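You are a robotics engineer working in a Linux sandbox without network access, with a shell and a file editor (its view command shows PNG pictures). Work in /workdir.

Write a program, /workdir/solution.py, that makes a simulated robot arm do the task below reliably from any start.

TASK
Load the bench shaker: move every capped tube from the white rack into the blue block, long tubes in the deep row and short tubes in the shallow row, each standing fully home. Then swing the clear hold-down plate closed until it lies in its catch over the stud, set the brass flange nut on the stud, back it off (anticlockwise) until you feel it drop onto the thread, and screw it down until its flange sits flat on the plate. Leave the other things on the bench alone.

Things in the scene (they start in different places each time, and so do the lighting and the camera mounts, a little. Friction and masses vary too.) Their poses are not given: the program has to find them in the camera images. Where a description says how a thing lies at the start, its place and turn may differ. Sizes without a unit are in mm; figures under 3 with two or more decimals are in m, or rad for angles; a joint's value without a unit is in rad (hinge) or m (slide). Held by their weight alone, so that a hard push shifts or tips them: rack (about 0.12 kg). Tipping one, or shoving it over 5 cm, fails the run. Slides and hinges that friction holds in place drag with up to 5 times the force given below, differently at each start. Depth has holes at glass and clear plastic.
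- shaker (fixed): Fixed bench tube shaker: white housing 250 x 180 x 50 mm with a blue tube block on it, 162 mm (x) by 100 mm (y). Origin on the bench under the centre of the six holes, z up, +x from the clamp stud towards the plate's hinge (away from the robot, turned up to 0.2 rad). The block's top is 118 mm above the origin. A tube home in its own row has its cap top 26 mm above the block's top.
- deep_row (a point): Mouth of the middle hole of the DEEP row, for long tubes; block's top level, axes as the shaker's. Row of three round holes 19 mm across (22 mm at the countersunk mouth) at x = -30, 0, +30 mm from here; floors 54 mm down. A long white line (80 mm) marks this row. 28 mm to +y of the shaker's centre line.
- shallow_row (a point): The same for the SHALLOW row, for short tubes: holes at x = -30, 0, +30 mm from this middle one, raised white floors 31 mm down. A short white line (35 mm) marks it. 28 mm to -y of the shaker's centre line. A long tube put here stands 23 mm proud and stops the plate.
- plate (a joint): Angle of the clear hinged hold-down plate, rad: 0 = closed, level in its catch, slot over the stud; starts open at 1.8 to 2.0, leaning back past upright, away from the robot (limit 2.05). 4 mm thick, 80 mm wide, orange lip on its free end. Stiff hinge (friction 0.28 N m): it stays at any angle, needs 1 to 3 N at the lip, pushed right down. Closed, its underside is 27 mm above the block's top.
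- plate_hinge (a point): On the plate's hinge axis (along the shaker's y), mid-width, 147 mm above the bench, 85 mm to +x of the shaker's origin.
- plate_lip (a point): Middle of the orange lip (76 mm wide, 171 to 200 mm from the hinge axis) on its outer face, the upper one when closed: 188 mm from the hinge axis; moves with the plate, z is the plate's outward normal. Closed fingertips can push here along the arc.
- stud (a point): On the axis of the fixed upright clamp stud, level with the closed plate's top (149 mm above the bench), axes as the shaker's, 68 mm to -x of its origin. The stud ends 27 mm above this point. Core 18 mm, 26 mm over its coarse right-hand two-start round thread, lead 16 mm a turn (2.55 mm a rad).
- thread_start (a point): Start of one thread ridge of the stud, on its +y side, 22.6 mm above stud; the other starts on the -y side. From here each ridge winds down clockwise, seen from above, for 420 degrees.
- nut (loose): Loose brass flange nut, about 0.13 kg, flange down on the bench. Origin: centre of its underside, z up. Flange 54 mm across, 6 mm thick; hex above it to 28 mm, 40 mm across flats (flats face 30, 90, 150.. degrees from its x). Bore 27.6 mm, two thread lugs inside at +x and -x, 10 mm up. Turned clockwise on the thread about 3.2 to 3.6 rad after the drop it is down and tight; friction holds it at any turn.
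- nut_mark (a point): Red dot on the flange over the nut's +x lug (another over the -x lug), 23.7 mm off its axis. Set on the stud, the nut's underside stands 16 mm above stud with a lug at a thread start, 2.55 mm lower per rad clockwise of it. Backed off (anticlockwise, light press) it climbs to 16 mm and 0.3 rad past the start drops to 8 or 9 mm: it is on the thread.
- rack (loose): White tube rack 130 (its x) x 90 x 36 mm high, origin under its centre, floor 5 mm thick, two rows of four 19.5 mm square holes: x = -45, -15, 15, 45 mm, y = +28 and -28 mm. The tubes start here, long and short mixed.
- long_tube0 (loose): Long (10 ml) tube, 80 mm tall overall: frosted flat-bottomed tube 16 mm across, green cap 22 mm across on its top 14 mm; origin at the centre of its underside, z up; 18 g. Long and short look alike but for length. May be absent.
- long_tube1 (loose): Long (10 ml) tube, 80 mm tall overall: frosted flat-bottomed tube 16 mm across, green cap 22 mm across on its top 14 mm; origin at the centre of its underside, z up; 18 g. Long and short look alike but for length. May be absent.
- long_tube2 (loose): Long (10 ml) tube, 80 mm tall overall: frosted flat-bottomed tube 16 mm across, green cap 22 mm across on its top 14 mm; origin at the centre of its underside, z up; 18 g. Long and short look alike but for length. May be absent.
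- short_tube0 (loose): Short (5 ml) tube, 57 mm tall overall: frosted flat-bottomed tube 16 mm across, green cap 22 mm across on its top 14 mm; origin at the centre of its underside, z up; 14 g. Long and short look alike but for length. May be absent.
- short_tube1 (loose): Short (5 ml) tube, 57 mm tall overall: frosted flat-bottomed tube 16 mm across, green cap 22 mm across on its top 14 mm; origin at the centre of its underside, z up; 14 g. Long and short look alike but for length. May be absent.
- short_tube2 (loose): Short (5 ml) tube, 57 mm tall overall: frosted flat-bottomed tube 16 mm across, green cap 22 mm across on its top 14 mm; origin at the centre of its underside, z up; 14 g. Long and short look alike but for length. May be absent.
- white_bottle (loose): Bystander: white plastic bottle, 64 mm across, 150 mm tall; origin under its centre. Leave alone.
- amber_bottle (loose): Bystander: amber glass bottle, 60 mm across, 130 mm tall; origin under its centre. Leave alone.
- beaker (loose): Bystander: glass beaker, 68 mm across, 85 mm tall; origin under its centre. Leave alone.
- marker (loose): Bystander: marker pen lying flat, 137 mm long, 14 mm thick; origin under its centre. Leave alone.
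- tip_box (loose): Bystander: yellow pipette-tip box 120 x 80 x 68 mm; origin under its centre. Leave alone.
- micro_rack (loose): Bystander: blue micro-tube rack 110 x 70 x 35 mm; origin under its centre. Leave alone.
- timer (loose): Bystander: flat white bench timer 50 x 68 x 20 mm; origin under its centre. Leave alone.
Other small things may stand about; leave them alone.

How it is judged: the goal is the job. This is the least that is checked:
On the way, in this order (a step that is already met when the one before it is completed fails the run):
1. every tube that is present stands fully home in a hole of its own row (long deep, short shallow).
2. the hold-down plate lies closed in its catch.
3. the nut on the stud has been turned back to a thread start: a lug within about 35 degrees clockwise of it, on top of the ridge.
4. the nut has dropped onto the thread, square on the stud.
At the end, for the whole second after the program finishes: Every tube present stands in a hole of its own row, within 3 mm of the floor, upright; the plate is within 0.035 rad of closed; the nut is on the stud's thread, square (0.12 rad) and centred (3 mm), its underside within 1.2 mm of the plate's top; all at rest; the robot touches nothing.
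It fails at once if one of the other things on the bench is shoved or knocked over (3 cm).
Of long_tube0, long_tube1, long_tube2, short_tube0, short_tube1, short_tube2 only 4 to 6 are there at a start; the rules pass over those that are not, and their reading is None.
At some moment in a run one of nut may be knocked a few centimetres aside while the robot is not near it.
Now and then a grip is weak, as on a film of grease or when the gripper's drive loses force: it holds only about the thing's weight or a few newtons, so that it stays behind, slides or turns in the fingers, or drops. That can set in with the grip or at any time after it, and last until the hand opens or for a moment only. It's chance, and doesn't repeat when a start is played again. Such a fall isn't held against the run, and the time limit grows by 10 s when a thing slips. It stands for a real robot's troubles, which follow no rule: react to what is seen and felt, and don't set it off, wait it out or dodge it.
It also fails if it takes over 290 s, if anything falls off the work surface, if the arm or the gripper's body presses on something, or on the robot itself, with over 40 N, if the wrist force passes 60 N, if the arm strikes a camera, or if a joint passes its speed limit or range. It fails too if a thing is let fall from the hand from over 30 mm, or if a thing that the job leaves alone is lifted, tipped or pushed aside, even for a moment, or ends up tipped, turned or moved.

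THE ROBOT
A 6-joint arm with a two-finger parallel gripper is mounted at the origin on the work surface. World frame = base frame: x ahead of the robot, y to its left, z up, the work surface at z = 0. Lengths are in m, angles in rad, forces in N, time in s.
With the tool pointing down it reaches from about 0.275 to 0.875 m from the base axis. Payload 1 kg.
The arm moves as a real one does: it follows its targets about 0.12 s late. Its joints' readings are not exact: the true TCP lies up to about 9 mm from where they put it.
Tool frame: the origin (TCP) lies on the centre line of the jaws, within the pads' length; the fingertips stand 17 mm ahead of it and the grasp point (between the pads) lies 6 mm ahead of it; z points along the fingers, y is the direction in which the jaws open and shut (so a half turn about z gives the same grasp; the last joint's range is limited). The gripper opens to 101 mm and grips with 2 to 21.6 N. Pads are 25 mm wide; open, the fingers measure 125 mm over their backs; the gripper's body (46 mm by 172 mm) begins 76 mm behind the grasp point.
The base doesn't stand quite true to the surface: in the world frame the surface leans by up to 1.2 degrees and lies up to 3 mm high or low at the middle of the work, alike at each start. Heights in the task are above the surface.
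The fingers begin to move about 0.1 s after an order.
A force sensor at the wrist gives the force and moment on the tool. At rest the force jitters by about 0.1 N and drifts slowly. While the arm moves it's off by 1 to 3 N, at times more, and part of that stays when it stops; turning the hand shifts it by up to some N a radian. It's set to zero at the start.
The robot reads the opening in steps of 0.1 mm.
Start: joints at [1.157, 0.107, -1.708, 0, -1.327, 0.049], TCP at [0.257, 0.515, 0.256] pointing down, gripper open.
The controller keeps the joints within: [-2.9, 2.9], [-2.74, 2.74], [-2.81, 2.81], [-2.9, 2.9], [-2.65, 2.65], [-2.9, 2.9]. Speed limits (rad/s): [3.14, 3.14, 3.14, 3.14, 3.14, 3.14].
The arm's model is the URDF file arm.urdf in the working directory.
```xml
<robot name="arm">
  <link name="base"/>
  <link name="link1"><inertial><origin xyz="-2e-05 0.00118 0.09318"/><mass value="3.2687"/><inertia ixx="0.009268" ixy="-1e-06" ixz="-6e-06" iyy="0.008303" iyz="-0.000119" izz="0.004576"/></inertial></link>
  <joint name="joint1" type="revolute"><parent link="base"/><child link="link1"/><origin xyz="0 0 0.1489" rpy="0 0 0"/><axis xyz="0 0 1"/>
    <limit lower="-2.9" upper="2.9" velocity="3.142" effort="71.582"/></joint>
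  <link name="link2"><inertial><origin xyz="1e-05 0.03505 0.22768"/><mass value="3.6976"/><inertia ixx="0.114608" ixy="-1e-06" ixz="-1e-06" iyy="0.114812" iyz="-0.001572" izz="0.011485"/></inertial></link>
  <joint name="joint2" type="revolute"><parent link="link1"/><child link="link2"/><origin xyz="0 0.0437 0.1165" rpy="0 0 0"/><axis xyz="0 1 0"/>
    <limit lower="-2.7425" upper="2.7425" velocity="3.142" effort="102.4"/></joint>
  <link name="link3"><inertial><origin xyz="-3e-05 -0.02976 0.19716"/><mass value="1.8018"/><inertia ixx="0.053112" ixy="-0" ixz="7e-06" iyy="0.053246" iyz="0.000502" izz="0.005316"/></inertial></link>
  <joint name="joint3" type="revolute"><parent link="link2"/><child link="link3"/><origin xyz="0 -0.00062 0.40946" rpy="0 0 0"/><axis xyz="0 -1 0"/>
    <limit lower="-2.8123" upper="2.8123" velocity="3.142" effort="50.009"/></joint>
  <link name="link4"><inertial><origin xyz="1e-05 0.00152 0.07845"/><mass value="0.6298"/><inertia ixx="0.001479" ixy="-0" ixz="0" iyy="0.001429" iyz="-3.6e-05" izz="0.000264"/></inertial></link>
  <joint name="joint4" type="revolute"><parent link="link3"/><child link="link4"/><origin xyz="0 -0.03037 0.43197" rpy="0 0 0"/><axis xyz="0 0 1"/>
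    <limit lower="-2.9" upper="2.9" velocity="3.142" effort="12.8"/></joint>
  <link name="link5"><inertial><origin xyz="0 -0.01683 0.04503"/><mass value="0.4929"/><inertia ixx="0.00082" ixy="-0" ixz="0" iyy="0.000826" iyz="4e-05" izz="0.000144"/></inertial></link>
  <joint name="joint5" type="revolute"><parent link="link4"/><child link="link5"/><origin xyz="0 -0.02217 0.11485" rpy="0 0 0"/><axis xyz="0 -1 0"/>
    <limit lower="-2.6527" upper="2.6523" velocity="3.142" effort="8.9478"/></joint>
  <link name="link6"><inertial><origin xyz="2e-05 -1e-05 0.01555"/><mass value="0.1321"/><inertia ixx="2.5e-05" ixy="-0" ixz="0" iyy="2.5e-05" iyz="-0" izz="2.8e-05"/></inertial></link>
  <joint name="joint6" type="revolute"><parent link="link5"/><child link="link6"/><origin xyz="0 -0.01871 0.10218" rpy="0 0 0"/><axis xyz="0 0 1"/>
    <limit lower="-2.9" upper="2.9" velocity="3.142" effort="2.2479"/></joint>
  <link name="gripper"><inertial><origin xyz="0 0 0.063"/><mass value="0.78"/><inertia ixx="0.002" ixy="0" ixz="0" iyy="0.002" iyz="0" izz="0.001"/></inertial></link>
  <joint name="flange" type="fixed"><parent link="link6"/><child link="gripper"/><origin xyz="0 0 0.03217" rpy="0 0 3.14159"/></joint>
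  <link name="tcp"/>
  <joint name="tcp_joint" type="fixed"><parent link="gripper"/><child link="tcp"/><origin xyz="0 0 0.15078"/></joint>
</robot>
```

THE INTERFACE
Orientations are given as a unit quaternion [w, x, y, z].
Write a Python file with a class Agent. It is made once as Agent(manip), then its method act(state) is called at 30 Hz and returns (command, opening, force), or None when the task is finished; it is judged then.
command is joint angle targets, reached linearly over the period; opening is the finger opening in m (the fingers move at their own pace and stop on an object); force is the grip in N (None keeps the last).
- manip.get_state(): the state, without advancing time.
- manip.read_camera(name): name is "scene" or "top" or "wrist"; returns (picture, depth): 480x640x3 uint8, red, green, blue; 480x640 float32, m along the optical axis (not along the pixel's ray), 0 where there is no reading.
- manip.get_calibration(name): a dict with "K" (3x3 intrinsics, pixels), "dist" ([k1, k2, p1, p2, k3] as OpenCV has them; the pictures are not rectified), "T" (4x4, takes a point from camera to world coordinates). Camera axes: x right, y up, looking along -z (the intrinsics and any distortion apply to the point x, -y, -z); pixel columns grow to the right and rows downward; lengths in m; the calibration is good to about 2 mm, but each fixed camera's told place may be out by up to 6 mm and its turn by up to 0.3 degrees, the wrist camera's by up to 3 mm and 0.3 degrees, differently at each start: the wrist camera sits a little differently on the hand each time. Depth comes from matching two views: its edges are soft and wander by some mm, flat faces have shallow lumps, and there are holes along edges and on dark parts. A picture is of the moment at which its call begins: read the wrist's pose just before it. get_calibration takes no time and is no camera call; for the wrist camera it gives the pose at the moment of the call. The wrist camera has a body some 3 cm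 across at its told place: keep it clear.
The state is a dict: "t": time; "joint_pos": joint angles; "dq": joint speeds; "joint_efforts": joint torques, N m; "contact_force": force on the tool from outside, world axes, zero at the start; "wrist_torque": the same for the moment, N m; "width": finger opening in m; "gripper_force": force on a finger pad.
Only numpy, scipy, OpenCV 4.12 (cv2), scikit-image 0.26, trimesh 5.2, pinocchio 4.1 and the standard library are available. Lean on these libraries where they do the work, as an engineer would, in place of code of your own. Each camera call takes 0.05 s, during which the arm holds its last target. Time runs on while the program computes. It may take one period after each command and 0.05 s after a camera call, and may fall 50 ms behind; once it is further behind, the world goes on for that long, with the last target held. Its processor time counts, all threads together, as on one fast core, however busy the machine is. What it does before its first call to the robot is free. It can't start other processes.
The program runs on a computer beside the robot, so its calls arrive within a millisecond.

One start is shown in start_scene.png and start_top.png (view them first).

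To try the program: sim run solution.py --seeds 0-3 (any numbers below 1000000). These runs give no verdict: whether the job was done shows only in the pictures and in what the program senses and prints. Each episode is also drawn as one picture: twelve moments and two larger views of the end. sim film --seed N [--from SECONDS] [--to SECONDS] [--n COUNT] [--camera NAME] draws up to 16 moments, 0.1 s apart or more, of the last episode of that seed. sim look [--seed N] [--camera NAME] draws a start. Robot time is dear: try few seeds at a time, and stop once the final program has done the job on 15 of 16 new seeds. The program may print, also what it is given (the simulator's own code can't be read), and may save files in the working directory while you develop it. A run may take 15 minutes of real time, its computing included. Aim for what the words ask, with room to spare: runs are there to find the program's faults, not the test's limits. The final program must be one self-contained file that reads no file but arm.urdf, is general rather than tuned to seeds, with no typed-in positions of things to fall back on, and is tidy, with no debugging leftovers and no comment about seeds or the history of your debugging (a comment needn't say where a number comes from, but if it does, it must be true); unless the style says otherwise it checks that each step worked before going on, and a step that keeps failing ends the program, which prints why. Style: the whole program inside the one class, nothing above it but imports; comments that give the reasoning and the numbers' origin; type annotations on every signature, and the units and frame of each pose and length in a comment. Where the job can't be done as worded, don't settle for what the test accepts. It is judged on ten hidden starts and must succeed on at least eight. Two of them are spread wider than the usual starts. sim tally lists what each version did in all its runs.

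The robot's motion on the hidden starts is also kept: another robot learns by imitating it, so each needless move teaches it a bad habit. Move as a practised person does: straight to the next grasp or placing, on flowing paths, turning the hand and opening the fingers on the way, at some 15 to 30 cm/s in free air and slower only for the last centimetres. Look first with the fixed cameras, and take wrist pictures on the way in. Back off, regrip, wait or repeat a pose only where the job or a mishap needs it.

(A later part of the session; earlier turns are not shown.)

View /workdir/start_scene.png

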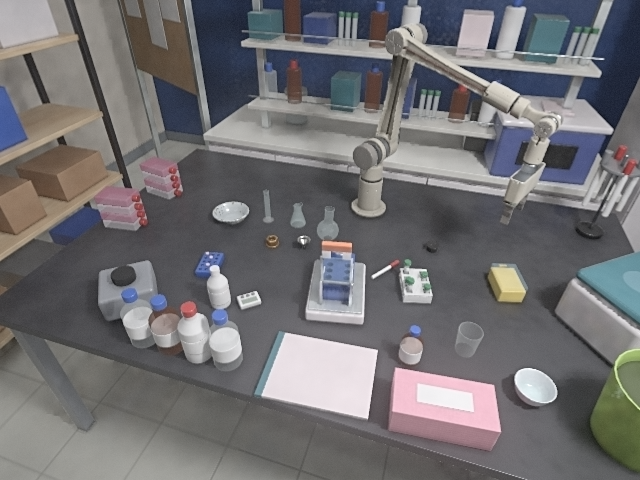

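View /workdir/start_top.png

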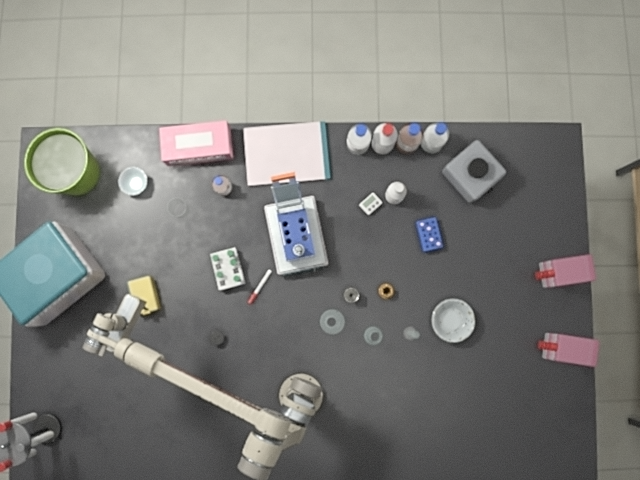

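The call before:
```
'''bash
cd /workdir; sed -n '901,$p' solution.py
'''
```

```text
        turn = self.lead[self.YAW] - self.shaker[self.YAW]
        usual = abs(turn) < 0.1 and abs(self.held_tilt - self.TUBE_TILT) < 0.2
        turn = 0.0 if usual else turn
        view = self.look()
        self.measure_held_tube(view)
        remeasure = not (usual and self.holes_measured)  # the joints' error differs with the hand's attitude
        if remeasure:
            self.measure_shaker(view, by_depth=True)
        over = self.BLOCK_TOP + tube.length  # cap top when the foot is at the mouth
        yield from self.move(self.carrying((*hole[:2], over + 0.014), turn), self.NEAR)
        if remeasure:
            yield from self.settle(0.02)
            self.measure_shaker(self.look(), by_depth=True)
            if not self.shaker_measured:
                raise self.Mishap("the wrist camera does not show the block")
            self.holes_measured = usual
            yield from self.move(self.carrying((*hole[:2], over + 0.011), turn), self.SLOW)
        self.tare()
        self.force_limit = 7.0  # a tube that misses the mouth; sliding in takes under 2 N
        yield from self.move(self.carrying((*hole[:2], over - 0.004), turn), self.SLOW)
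        yield from self.move(self.carrying(hole + [0.0, 0.0, self.last_slide(self.held_tilt)], turn), self.NEAR)
        yield from self.settle(0.003)
        self.force_limit = self.FREE_FORCE
        yield from self.release(self.TUBE_OPENING)
        if usual:
            view = self.look()
            self.measure_shaker(view)
            if any(self.note_home(tube, top) for top in self.upright_caps(view)):
                return
        # Not seen home, or let go by a steeply tilted hand: the next attempt checks it from above.
        yield from self.move(self.raised(self.lead, 0.04), self.NEAR)
        yield from self.look_down(self.shaker[:3])
        self.measure_shaker(self.look(), by_depth=True)

    @staticmethod
    def last_slide(held_tilt: float) -> float:
        """How far above home (m) a tube is let go: a steep hand must stay above the other caps and the stud."""
        return 0.0005 if abs(held_tilt) < 0.4 else 0.016

    def retrieve_tube(self, tube: Tube) -> Steps:
        """Find a tube that got away, and take it on from there."""
        view = self.look()
        found = self.measure_stray(view, tube.length)
        if not self.shaker_measured:
            self.measure_shaker(view, by_depth=True)
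        if found is not None:
            top, axis = found
            if self.note_home(tube, top):
                return
            x, y, height = self.local(self.rack, top)
            if axis[2] < -0.98 and np.hypot(x, y) < 0.09 and abs(height - 0.005 - tube.length) < 0.004:
                tube.top = top  # it stayed behind in the rack, or fell back into it
                self.waiting.append(tube)
                yield from self.transfer_tube(tube)
                return
        if not self.shaker_measured:  # plans need the shaker to the millimetre
            yield from self.look_down(self.shaker[:3])
            self.measure_shaker(self.look(), by_depth=True)
        view, top, axis = yield from self.search_tube(tube, self.lead[:3] if found is None else found[0])
        if self.note_home(tube, top):
            return
        heights = self.height_map(view, [top + along * axis for along in np.arange(0.007, 0.04, 0.006)], 0.016)
        plan = self.plan_rescue(tube, top, axis, heights) or self.plan_relaying(tube, top, axis, heights)
        self.opening = plan.width + self.SLACK
        for pose, speed in zip(plan.route[:3], (0.2, 0.2, self.SLOW)):
            yield from self.move(pose, speed, 1.0)
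        yield from self.settle(0.0015)
        yield from self.clasp(plan.width, 18.0)
        self.held, self.held_tilt = plan.held, plan.held_tilt
        for pose in plan.route[3:]:
            yield from self.move(pose, 0.2, 1.0)
        if plan.hole is not None:
            yield from self.settle(0.01)
            yield from self.insert_tube(tube, plan.hole)
        else:
            yield from self.move(self.raised(self.lead, -0.02), self.SLOW)
            yield from self.settle(0.002)
            yield from self.release(plan.width + self.SLACK)
            yield from self.move(self.raised(self.lead, 0.03), self.NEAR)

    def look_down(self, place: np.ndarray) -> Steps:
        """Bring the wrist camera high over a place (m, world), fingers wide and this side of the open plate."""
        yield from self.move(self.lifted(self.lead, 0.25), 0.2)
        self.opening = 0.1
        (from_x, from_y, height), (x, y, _) = self.local(self.shaker, np.array([self.lead[:3], place]))
        turn, tilt = self.lead[self.YAW] - self.shaker[self.YAW], self.lead[self.TILT]
        if abs(from_y) < 0.2 and (abs(turn) > 0.6 or abs(tilt) > 0.4):  # draw back from the plate before turning
            from_x = min(from_x, -0.04)
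            yield from self.move(self.at(self.shaker, (from_x, from_y, height), turn, tilt), 0.2)
            yield from self.move(self.at(self.shaker, (from_x, from_y, 0.25), tilt=self.TUBE_TILT), 0.2, 0.9)
        x = (min(x, 0.03) if abs(y) < 0.17 else x) - 0.02
        route = [(min(x, from_x, 0.0), from_y), (min(x, 0.0), y)] if y * from_y < 0.0 and max(x, from_x) > 0.03 else []
        for stop in [*route, (x, y)]:
            yield from self.move(self.at(self.shaker, (*stop, 0.25), tilt=self.TUBE_TILT), 0.2, 0.9)
        yield from self.settle(0.002)

    def search_tube(self, tube: Tube, place: np.ndarray) -> Steps:
        """Look down from above a place (m, world), then above any odd green spot that the top camera shows.

        Returns the wrist picture, and the tube's cap top and axis (world) once it lies still.
        """
        for _ in range(self.TRIES):
            yield from self.look_down(place)
            before = None
            for _ in range(8):
                view = self.look()
                found = self.measure_stray(view, tube.length)
                if found is None:
                    break
                if before is not None and np.linalg.norm(found[0] - before) < 0.0015:
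                    break
                before = found[0]
                yield from self.tick()
            if found is not None:
                if np.linalg.norm(found[0][:2] - place[:2]) < 0.08:
                    return view, *found
                place = found[0]
                continue
            spots = self.caps_from_top(self.look("top")) @ self.axes(self.bench).T + self.bench[:3]
            known = [other.top for other in self.waiting] + [self.at(self.shaker, cap)[:3] for cap in self.homed]
            spots = [spot for spot in spots if all(np.linalg.norm((spot - top)[:2]) > 0.04 for top in known)]
            # With nothing to go by, the arm itself may be hiding it: try the other side of the shaker.
            across = -0.15 if self.local(self.shaker, place)[1] > 0 else 0.15
            place = spots[0] if spots else self.at(self.shaker, (-0.05, across, 0.0))[:3]
        raise self.Mishap("the lost tube is nowhere to be seen")

    def stray_grasps(self, top: np.ndarray, axis: np.ndarray, held_tilts: Sequence[float],
                     heights: np.ndarray) -> list[tuple[np.ndarray, np.ndarray, float]]:
        """Clear grasps of a stray tube (world): hand pose, cap top in the tool frame, and the held tilt."""
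        along = axis @ self.axes(np.r_[np.zeros(5), self.rack[self.LEAN]])
        yaws = np.arctan2(along[1], along[0]) + np.array([0.0, np.pi])  # the jaws must shut square to the axis
        if along[2] < -0.99:
            yaws = self.shaker[self.YAW] + np.arange(0.0, 2 * np.pi, np.pi / 6)
        grasps = []
        for held_tilt, yaw in product(held_tilts, sorted((self.wrap(yaw, 2 * np.pi) for yaw in yaws), key=abs)):
            tilt = held_tilt + np.arctan2(along[0] * np.cos(yaw) + along[1] * np.sin(yaw), -along[2])
            yaw = self.wrap(yaw, 2 * np.pi, np.arctan2(top[1], top[0]))
            pose, held = self.cap_grasp(top, yaw, tilt, held_tilt)
            if abs(tilt) < 0.95 and self.clearance(pose, self.CAP_WIDTH + self.SLACK, heights) > 0.0:
                grasps.append((pose, held, held_tilt))
        return grasps

    def plan_rescue(self, tube: Tube, top: np.ndarray, axis: np.ndarray, heights: np.ndarray) -> Optional[Plan]:
        """How to bring a stray tube (cap top in m and axis, world) over a hole, or None if there is no way.

        A lying tube needs a quarter turn, which the hand shares between tilting one way to take it and the
        other way to stand it up. The plan has the route (hand poses, the third being the grasp), the width
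        gripped (m), how the tube is then held, and the hole.
        """
        side = 0.13 if self.local(self.shaker, top)[1] > 0 else -0.13
        opening = self.CAP_WIDTH + self.SLACK
        tilts = (self.TUBE_TILT, 0.8, 0.95, -0.8, -0.95, 0.5, -0.5)
        for grasp, held, held_tilt in self.stray_grasps(top, axis, tilts, heights):
            high = self.lifted(grasp, 0.28)  # the foot clears the stud at any attitude
            pick = [self.lifted(grasp, 0.22), self.raised(grasp, 0.03), grasp, high]
            if not self.passable(pick, opening, heights):
                continue
            turns = sorted(np.arange(-2.8, 2.9, 0.35), key=lambda turn: abs(self.shaker[self.YAW] + turn - grasp[self.YAW]))
            for turn, hole in product(turns, self.free_holes(tube)):
                via, hover, seat = [self.holding(self.at(self.shaker, place, turn, held_tilt), held) for place in
                                    ((-0.03, side, 0.28), (*hole[:2], 0.19 + tube.length),
                                     hole + [0.0, 0.0, self.last_slide(held_tilt)])]
                if (self.clearance(seat, self.TUBE_OPENING, heights) > 0.002
                        and self.passable([*pick, via, hover, seat], opening, heights)):
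                    return SimpleNamespace(route=[*pick, via, hover], width=self.CAP_WIDTH, held=held,
                                           held_tilt=held_tilt, hole=hole)
        return None

    def open_spots(self, heights: np.ndarray) -> list[np.ndarray]:
        """The places (m, world) on the rack's side of the shaker with most bare bench around them."""
        x, y = np.indices(heights.shape) * self.CELL
        bare = (heights > -1.0) & (self.local(self.rack, np.dstack([x, y - 0.8, heights]))[..., 2] < 0.005)
        bare = ~self.grown(~self.grown(bare, 7), 7)  # closes small gaps in what was seen
        spots = self.box((-0.16, 0.16, 0.0), (0.12, 0.36, 0.0), 0.03) @ self.axes(self.shaker).T + self.shaker[:3]
        room = cv2.distanceTransform(bare.astype(np.uint8), cv2.DIST_L2, 3)[self.cells(spots)] * self.CELL
        return [spots[index] for index in np.argsort(-room)[:8] if room[index] > 0.042]  # half a long tube

    def plan_relaying(self, tube: Tube, top: np.ndarray, axis: np.ndarray, heights: np.ndarray) -> Plan:
        """For a tube with no room for a tilted hand: how to lay it on open bench, where there is room.

        The route ends 20 mm above the place where it is let go.
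        """
        heading = np.arctan2(axis[1], axis[0])
        # Each grip: hand pose, width (m), and the hand's tilt that holds the tube level.
        grips = [(grasp, self.CAP_WIDTH, held_tilt - np.sign(held_tilt) * np.pi / 2) for grasp, _, held_tilt in
                 self.stray_grasps(top, axis, (1.57, -1.57, 1.3, -1.3, 1.85, -1.85, 1.05, -1.05), heights)]
        if abs(axis[2]) < 0.2:  # alongside the shaker the gripper's long body only fits with the jaws end to end
            for turn, aside in product((np.pi / 2, -np.pi / 2), (0.0, 0.004, -0.004, 0.008, -0.008)):
                middle = np.r_[top + axis * tube.length / 2, self.wrap(heading + turn, 2 * np.pi), 0.0, self.rack[self.LEAN]]
                grips.append((self.holding(middle, np.array([aside, 0.0, 0.012])), tube.length, 0.0))
        spots = self.open_spots(heights)
        for grasp, width, tilt in grips:
            pick = [self.lifted(grasp, 0.22), self.raised(grasp, 0.03), grasp, self.lifted(grasp, 0.28)]
            if not self.passable(pick, width + self.SLACK, heights):
                continue
            held = (top - grasp[:3]) @ self.hand_axes(grasp)
            for spot, turn in product(spots, sorted(np.arange(-3.0, 3.1, 0.5), key=abs)):
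                # The tube's middle goes over the spot; the cap rests 10.6 mm up and is let go 3 mm above that.
                bed = self.at(self.rack, self.local(self.rack, spot) * [1, 1, 0], heading + turn - self.rack[self.YAW])
                new_top = self.at(bed, (-tube.length / 2, 0.0, 0.0136), grasp[self.YAW] - heading, tilt)
                lay = self.holding(new_top, held)
                route = [*pick, self.lifted(lay, 0.28), self.raised(lay, 0.02)]
                if (self.plan_rescue(tube, new_top[:3], self.axes(bed)[:, 0], heights)
                        and self.passable([*route, lay], width + self.SLACK, heights)):
                    return SimpleNamespace(route=route, width=width, held=held, held_tilt=tilt, hole=None)
        raise self.Mishap("the fallen tube lies where the hand cannot take it")

    # ------------------------------------------------------------------ plate

    def lip_push(self, angle: float, gap: float = 0.0) -> np.ndarray:
        """Hand pose with the shut fingertips `gap` (m) off the lip's outer face at a plate angle (rad)."""
        out, normal = np.array([-np.cos(angle), 0.0, np.sin(angle)]), np.array([np.sin(angle), 0.0, np.cos(angle)])
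        # The face is 2 mm off the plate's middle; a standing plate is met by the edge of the 25 mm wide tips.
        tip = self.HINGE + 0.188 * out + (0.002 + 0.0125 * np.sin(angle) + gap) * normal
        # Keeping the tilt while far out spares the arm's reach.
        return self.holding(self.at(self.shaker, tip, tilt=self.TUBE_TILT * min(angle, 1.0)), self.TIP)

    def close_plate(self) -> Steps:
        """Hook the shut fingers over the open plate, sweep it down along its arc and press it into its catch."""
        def over(x: float, height: float) -> np.ndarray:
            return self.at(self.shaker, (x, 0.0, height), tilt=self.TUBE_TILT)

        def lip_height() -> float:
            return self.local(self.shaker, (self.tool() @ np.r_[self.TIP, 1.0])[:3])[2] - self.STUD[2]

        yield from self.move(self.lifted(self.lead, 0.19), self.FAST * 0.8)
        yield from self.move(over(0.015, 0.29), self.FAST)
        self.opening = 0.0
        self.measure_shaker(self.look(), by_depth=True)  # from over the centre line, for the stud
        yield from self.move(over(0.085, 0.385), self.FAST)  # the plate's top edge is at most 342 mm up
        yield from self.move(over(0.145, 0.385), self.FAST)
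        angle = self.plate_angle(self.look()) or 2.05  # unseen, start from behind its limit
        yield from self.move(self.lifted(self.lip_push(angle, 0.028), 0.375), self.FAST * 0.8)
        for _ in range(self.TRIES):
            yield from self.move(self.lip_push(angle, 0.028), self.FAST * 0.6)
            self.force_limit = 35.0  # the stiffest hinge takes 15 N
            yield from self.move(self.lip_push(angle), self.NEAR)
            for step in np.linspace(angle, min(angle, 0.1), 16)[1:]:
                yield from self.move(self.lip_push(step), 0.2)
            # The arm gives about 1 mm to 2 N, so the lead goes on below the catch until the tips are there.
            yield from self.move(self.lip_push(0.0, -0.002), self.SLOW)
            down = yield from self.move(self.lip_push(0.0, -0.014), 0.01, until=lambda: lip_height() < 0.001)
            yield from self.move(self.raised(self.lip_push(0.0), 0.06), self.FAST * 0.8)
            angle = self.plate_angle(self.look())
            if down if angle is None else angle < 0.02:
                self.plate_closed, self.force_limit = True, self.FREE_FORCE
                return
            if angle is None or angle > 0.3:
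                break
        raise self.Mishap("the plate does not lie closed")

    # ------------------------------------------------------------------ nut

    def on_stud(self, height: float, lug: float) -> np.ndarray:
        """Hand pose for the held nut: underside this high (m) above the plate, a lug at this turn (rad, shaker)."""
        return self.holding(self.at(self.shaker, self.STUD + [0.0, 0.0, height], lug - self.lug), self.held)

    def held_nut(self) -> np.ndarray:
        """The held nut's underside relative to the stud's foot on the plate (m, shaker axes), by the joints."""
        return self.local(self.shaker, (self.tool() @ np.r_[self.held, 1.0])[:3]) - self.STUD

    def is_on_stud(self, place: np.ndarray) -> bool:
        """Whether a nut's underside (m, shaker axes, from the stud's foot on the plate) is down over the stud."""
        return np.hypot(place[0], place[1]) < 0.006 and place[2] < 0.02

    def fit_nut(self) -> Steps:
        """Fetch the nut and screw it down; after a mishap, find it again and go on from how it lies."""
        spot, why = None, None  # spot: the hand pose at which the nut was last picked up
        for _ in range(self.TRIES):
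            try:
                if why is not None:
                    yield from self.let_go_of_nut(why, spot)
                view, nut = yield from self.find_nut(why is not None)
                place = self.local(self.shaker, nut[:3]) - self.STUD
                if self.is_on_stud(place):
                    yield from self.retake_nut(nut, place[2])
                else:
                    spot = yield from self.take_nut(view, nut)
                    yield from self.set_nut()
                if self.is_on_stud(place) and place[2] < 0.0105:  # in the thread it is below 9 mm
                    down = self.wrap(self.THREAD_START, np.pi, self.lug_turn() - place[2] / self.THREAD_PITCH)
                else:  # the flange meets the plate half a turn after the thread start that it goes in at
                    down = (yield from self.back_off_nut()) - np.pi
                yield from self.tighten_nut(down)
                return
            except self.Mishap as mishap:
                why = mishap
        raise self.Mishap(f"the nut was still not down after {self.TRIES} tries ({why})")

    def let_go_of_nut(self, why: Exception, spot: Optional[np.ndarray]) -> Steps:
        """Free the hand after a mishap: a nut on the stud stays there, one in the air goes back to `spot`."""
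        if self.centring:
            self.halt()
        if self.held_width and spot is not None and not self.is_on_stud(self.held_nut()):
            yield from self.back_away(why, 0.02)
            yield from self.put_back_nut(spot)
        else:
            self.force_limit = 45.0
            yield from self.release(self.NUT_OPENING)
            yield from self.back_away(why, 0.05)

    def find_nut(self, nearby: bool) -> Steps:
        """Fly to above the nut and return a wrist picture and its world pose; `nearby`: it may be in view now."""
        self.opening = self.NUT_OPENING
        rough = None
        if nearby:
            view = self.look()
            rough = self.measure_nut(view, np.r_[self.lead[:5], self.shaker[self.LEAN]], 0.2)
            if rough is not None and np.linalg.norm(rough[:2] - self.lead[:2]) < 0.02:
                return view, rough
            yield from self.move(self.lifted(self.lead, 0.23), self.FAST)
            if rough is None:  # step aside, as the arm may be hiding it from the top camera
                yield from self.move(self.at(self.shaker, (-0.1, 0.12, 0.26)), self.FAST)
                yield from self.settle(0.01)
        x, y, _ = self.local(self.shaker, (self.nut_from_top() if rough is None else rough)[:3])
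        rough = self.at(self.shaker, (x, y, 0.0))
        turn = np.clip(self.lead[self.YAW] - rough[self.YAW], -0.8, 0.8)
        yield from self.move(self.at(rough, (0.0, 0.0, 0.26 if nearby else 0.21), turn), self.FAST)
        for within in (0.08, 0.002):  # on the way in; failing that, from right above
            yield from self.settle(within)
            view = self.look()
            nut = self.measure_nut(view, self.levelled(rough, view.points[::6, ::6].reshape(-1, 3), 0.0), 0.09)
            if nut is not None:
                return view, nut
        raise self.Mishap("the wrist camera does not show the nut lying flange down")

    def grip_nut(self, nut: np.ndarray, yaw: float) -> Steps:
        """From above, come down on the nut (world pose) with the hand at this yaw, and grip two flats."""
        grasp = self.at(nut, (0.0, 0.0, self.NUT_GRASP), yaw - nut[self.YAW])
        yield from self.move(grasp, self.NEAR * 0.7)
        yield from self.settle(0.005)
        self.tare()
        self.held, self.lug = np.array([0.0, 0.0, self.NUT_GRASP]), self.wrap(nut[self.YAW] - yaw, np.pi)
        yield from self.clasp(self.NUT_WIDTH, 21.6)

    def take_nut(self, view: View, nut: np.ndarray) -> Steps:
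        """Pick the nut (world pose) up; returns the hand pose at which it was gripped.

        With a lug along the hand's x, the whole turn back and down fits the last joint's range. The other
        flats need a regrip on the stud, and are taken only if a bystander leaves no room.
        """
        heights = self.height_map(view, [self.at(nut, (0.0, 0.0, 0.014))[:3]], 0.034)
        heading = np.arctan2(nut[1], nut[0])

        def cost(corner: int) -> float:
            yaw = self.wrap(nut[self.YAW] + corner * np.pi / 3, 2 * np.pi, heading)
            grasp = self.at(nut, (0.0, 0.0, self.NUT_GRASP), yaw - nut[self.YAW])
            room = min(self.clearance(grasp, self.NUT_OPENING + 0.006, heights), 0.002)
            # Turning is least about 0.3 rad, midway between the hand's yaw now and at the stud.
            return abs(yaw - 0.3) + 2.0 * (corner % 3 > 0) - 2000.0 * room + 1000.0 * (abs(yaw - heading) > 2.7)

        yaw = self.wrap(nut[self.YAW] + min(range(6), key=cost) * np.pi / 3, 2 * np.pi, heading)
        # The turn is over by 110 mm, where the gripper's body is still above the bottles.
        for height in (min(0.11, self.local(nut, self.lead[:3])[2]), 0.06):
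            yield from self.move(self.at(nut, (0.0, 0.0, height), yaw - nut[self.YAW]), self.FAST * 0.7, 2.0)
        seen = self.measure_nut(self.look(), nut, 0.045, marked=False)
        if seen is not None:
            nut, yaw = seen, yaw + seen[self.YAW] - nut[self.YAW]
        yield from self.grip_nut(nut, yaw)
        return self.lead.copy()

    def retake_nut(self, nut: np.ndarray, height: float) -> Steps:
        """Grip the nut (world pose) where it sits on the stud, `height` (m) up, with wrist travel to spare."""
        ahead = min(height / self.THREAD_PITCH + 1.0, 4.0)  # rad still to go clockwise
        lowest = np.arctan2(nut[1], nut[0]) - 2.8 + ahead
        yaw = self.wrap(nut[self.YAW], np.pi / 3, np.clip(self.lead[self.YAW], lowest + np.pi / 6, 0.6 + (height < 0.0105)))
        yield from self.move(self.at(nut, (0.0, 0.0, 0.06), yaw - nut[self.YAW]), self.NEAR)
        yield from self.grip_nut(nut, yaw)
        self.centring, self.press, self.force_limit = True, 2.0, 35.0

    def put_back_nut(self, spot: np.ndarray) -> Steps:
        """Set a badly held nut down where it was taken (hand pose), to be gripped afresh."""
        yield from self.move(self.lifted(self.lead, 0.225), self.FAST)
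        yield from self.move(self.lifted(spot, 0.225), self.FAST)
        yield from self.move(self.raised(spot, 0.03), self.FAST * 0.7)
        self.tare()
        self.force_limit = 35.0
        yield from self.move(spot, 0.03, until=lambda: self.force()[2] > 6.0)
        yield from self.settle(0.002)
        yield from self.release(self.NUT_OPENING)
        yield from self.move(self.raised(self.lead, 0.07), self.NEAR)
        yield from self.settle(0.003)
        self.force_limit = self.FREE_FORCE

    def set_nut(self) -> Steps:
        """Carry the nut over and rest it on the ridges, a lug well clockwise of a thread start."""
        # 0.95 rad is clearly beyond the 35 degrees that count as turned back, and seats the bore 13 mm deep.
        lug = self.THREAD_START - 0.95
        if self.lug < -0.5:
            lug -= np.pi  # the other lug's turn, or the wrist would run out while backing off
        x, y, _ = self.local(self.shaker, self.lead[:3])
        near = np.hypot(x - self.STUD[0], y) < 0.2
        yield from self.move(self.raised(self.lead, 0.015), self.NEAR)
        yield from self.move(self.lifted(self.lead, 0.225 if near else 0.15), self.FAST)  # over all but the stud
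        hover = self.on_stud(0.048, lug)
        if not near:  # up to height before the block's edge
            via = self.lead + (hover - self.lead) * (1.0 - 0.1 / np.linalg.norm(hover[:2] - self.lead[:2]))
            yield from self.move(self.lifted(via, 0.22), self.FAST)
        yield from self.move(hover, self.FAST * 0.8)
        self.measure_held_nut()
        yield from self.move(self.on_stud(0.028, lug), self.SLOW)  # the stud ends at 27 mm
        yield from self.settle(0.008)
        self.learn_force_bias()
        self.centring, self.force_limit = True, 35.0
        yield from self.move(self.on_stud(0.015, lug), 0.03, until=lambda: self.force()[2] > 4.0)
        yield from self.settle(0.003)
        self.press = 3.0
        yield from self.wait(lambda: self.force()[2] > 1.5 and self.held_nut()[2] < 0.017, 2.0)
        if self.held_nut()[2] > 0.017:
            raise self.Mishap("the nut does not go down over the stud")

    def measure_held_nut(self) -> None:
        """Measure how the nut sits between the pads; one that has tipped or nearly slid out is a mishap."""
        view = self.look()
        tool = view.tool
        hand = np.r_[tool[:3, 3], np.arctan2(tool[0, 1], -tool[1, 1]), 0.0, tool[1, 2], -tool[0, 2]]
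        nut = self.measure_nut(view, hand, 0.04, marked=False)
        held = None if nut is None else (nut[:3] - tool[:3, 3]) @ tool[:3, :3]
        if held is None or abs(held[0]) > 0.005 or held[2] > self.NUT_GRASP + 0.008:
            raise self.Mishap("the nut has shifted in the fingers")
        self.held = held

    def turn_nut(self, lug: float, speed: float, until: Callable[[], bool]) -> Steps:
        """Turn the nut about the stud until a lug is at this turn (rad, shaker) or `until`; True for the latter.

        Its height is left to the force control, which follows the thread.
        """
        def stop() -> bool:
            if self.state["width"] > self.NUT_WIDTH + 0.003:
                raise self.Mishap("the nut turned in the fingers")
            if abs(self.joints[5]) > 2.86:
                raise self.Mishap("the wrist ran out of travel")
            return until()

        # Turning about the nut's own axis keeps a nut that is held off centre on the stud.
        axis = self.lead[:3] + self.hand_axes(self.lead) @ self.held
        start, end = self.lead[self.YAW], self.shaker[self.YAW] + lug - self.lug
        for yaw in np.linspace(start, end, int(abs(end - start) / (speed * self.PERIOD)) + 2)[1:]:
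            if stop():
                return True
            self.lead = self.holding(np.r_[axis, yaw, 0.0, self.lead[self.LEAN]], self.held)
            yield from self.tick()
        return False

    def lug_turn(self) -> float:
        """The turn (rad, shaker) to which the held nut's lug is being sent."""
        return self.lead[self.YAW] + self.lug - self.shaker[self.YAW]

    def back_off_nut(self) -> Steps:
        """Turn anticlockwise under a light press until the nut is felt to drop into the thread.

        Returns the turn (rad, shaker) of the thread start that the lug dropped off.
        """
        start = self.wrap(self.THREAD_START, np.pi, self.lug_turn() + 0.9)
        self.press = 4.0
        # It is due to drop 0.3 rad past the start, from 16 mm to 8 or 9 mm.
        yield from self.turn_nut(start + 0.3, 0.8, lambda: False)
        yield from self.turn_nut(start + 0.8, 0.2, lambda: self.held_nut()[2] < 0.013)
        if not (yield from self.wait(lambda: self.held_nut()[2] < 0.0105, 1.5)):
            raise self.Mishap("the nut did not drop onto the thread")
        return start

    def tighten_nut(self, down: float) -> Steps:
        """Screw the nut down until it is felt to be tight, let go, and see that its flange is on the plate.

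        `down` is the lug's turn (rad, shaker) at which the flange is due to touch.
        """
        def tight() -> bool:
            return self.twist() > 0.11 or abs(self.joints[5]) > 2.84  # N m; running down takes under 0.05

        self.press = 2.0
        # It was measured to tighten 0.6 to 0.9 rad later, once the lugs have taken up their play.
        if not (yield from self.turn_nut(min(down - 0.5, self.lug_turn()), 1.3, tight)):
            yield from self.turn_nut(down - 1.2, 0.45, tight)
        self.halt()
        yield from self.release(self.NUT_OPENING)
        yield from self.move(self.raised(self.lead, 0.05), self.NEAR)
        yield from self.settle(0.003)
        nut = self.measure_nut(self.look(), self.at(self.shaker, self.STUD), 0.04, marked=False)
        if nut is None or self.local(self.shaker, nut[:3])[2] - self.STUD[2] > 0.0008:
            raise self.Mishap("the nut's flange is not seen flat on the plate")
```

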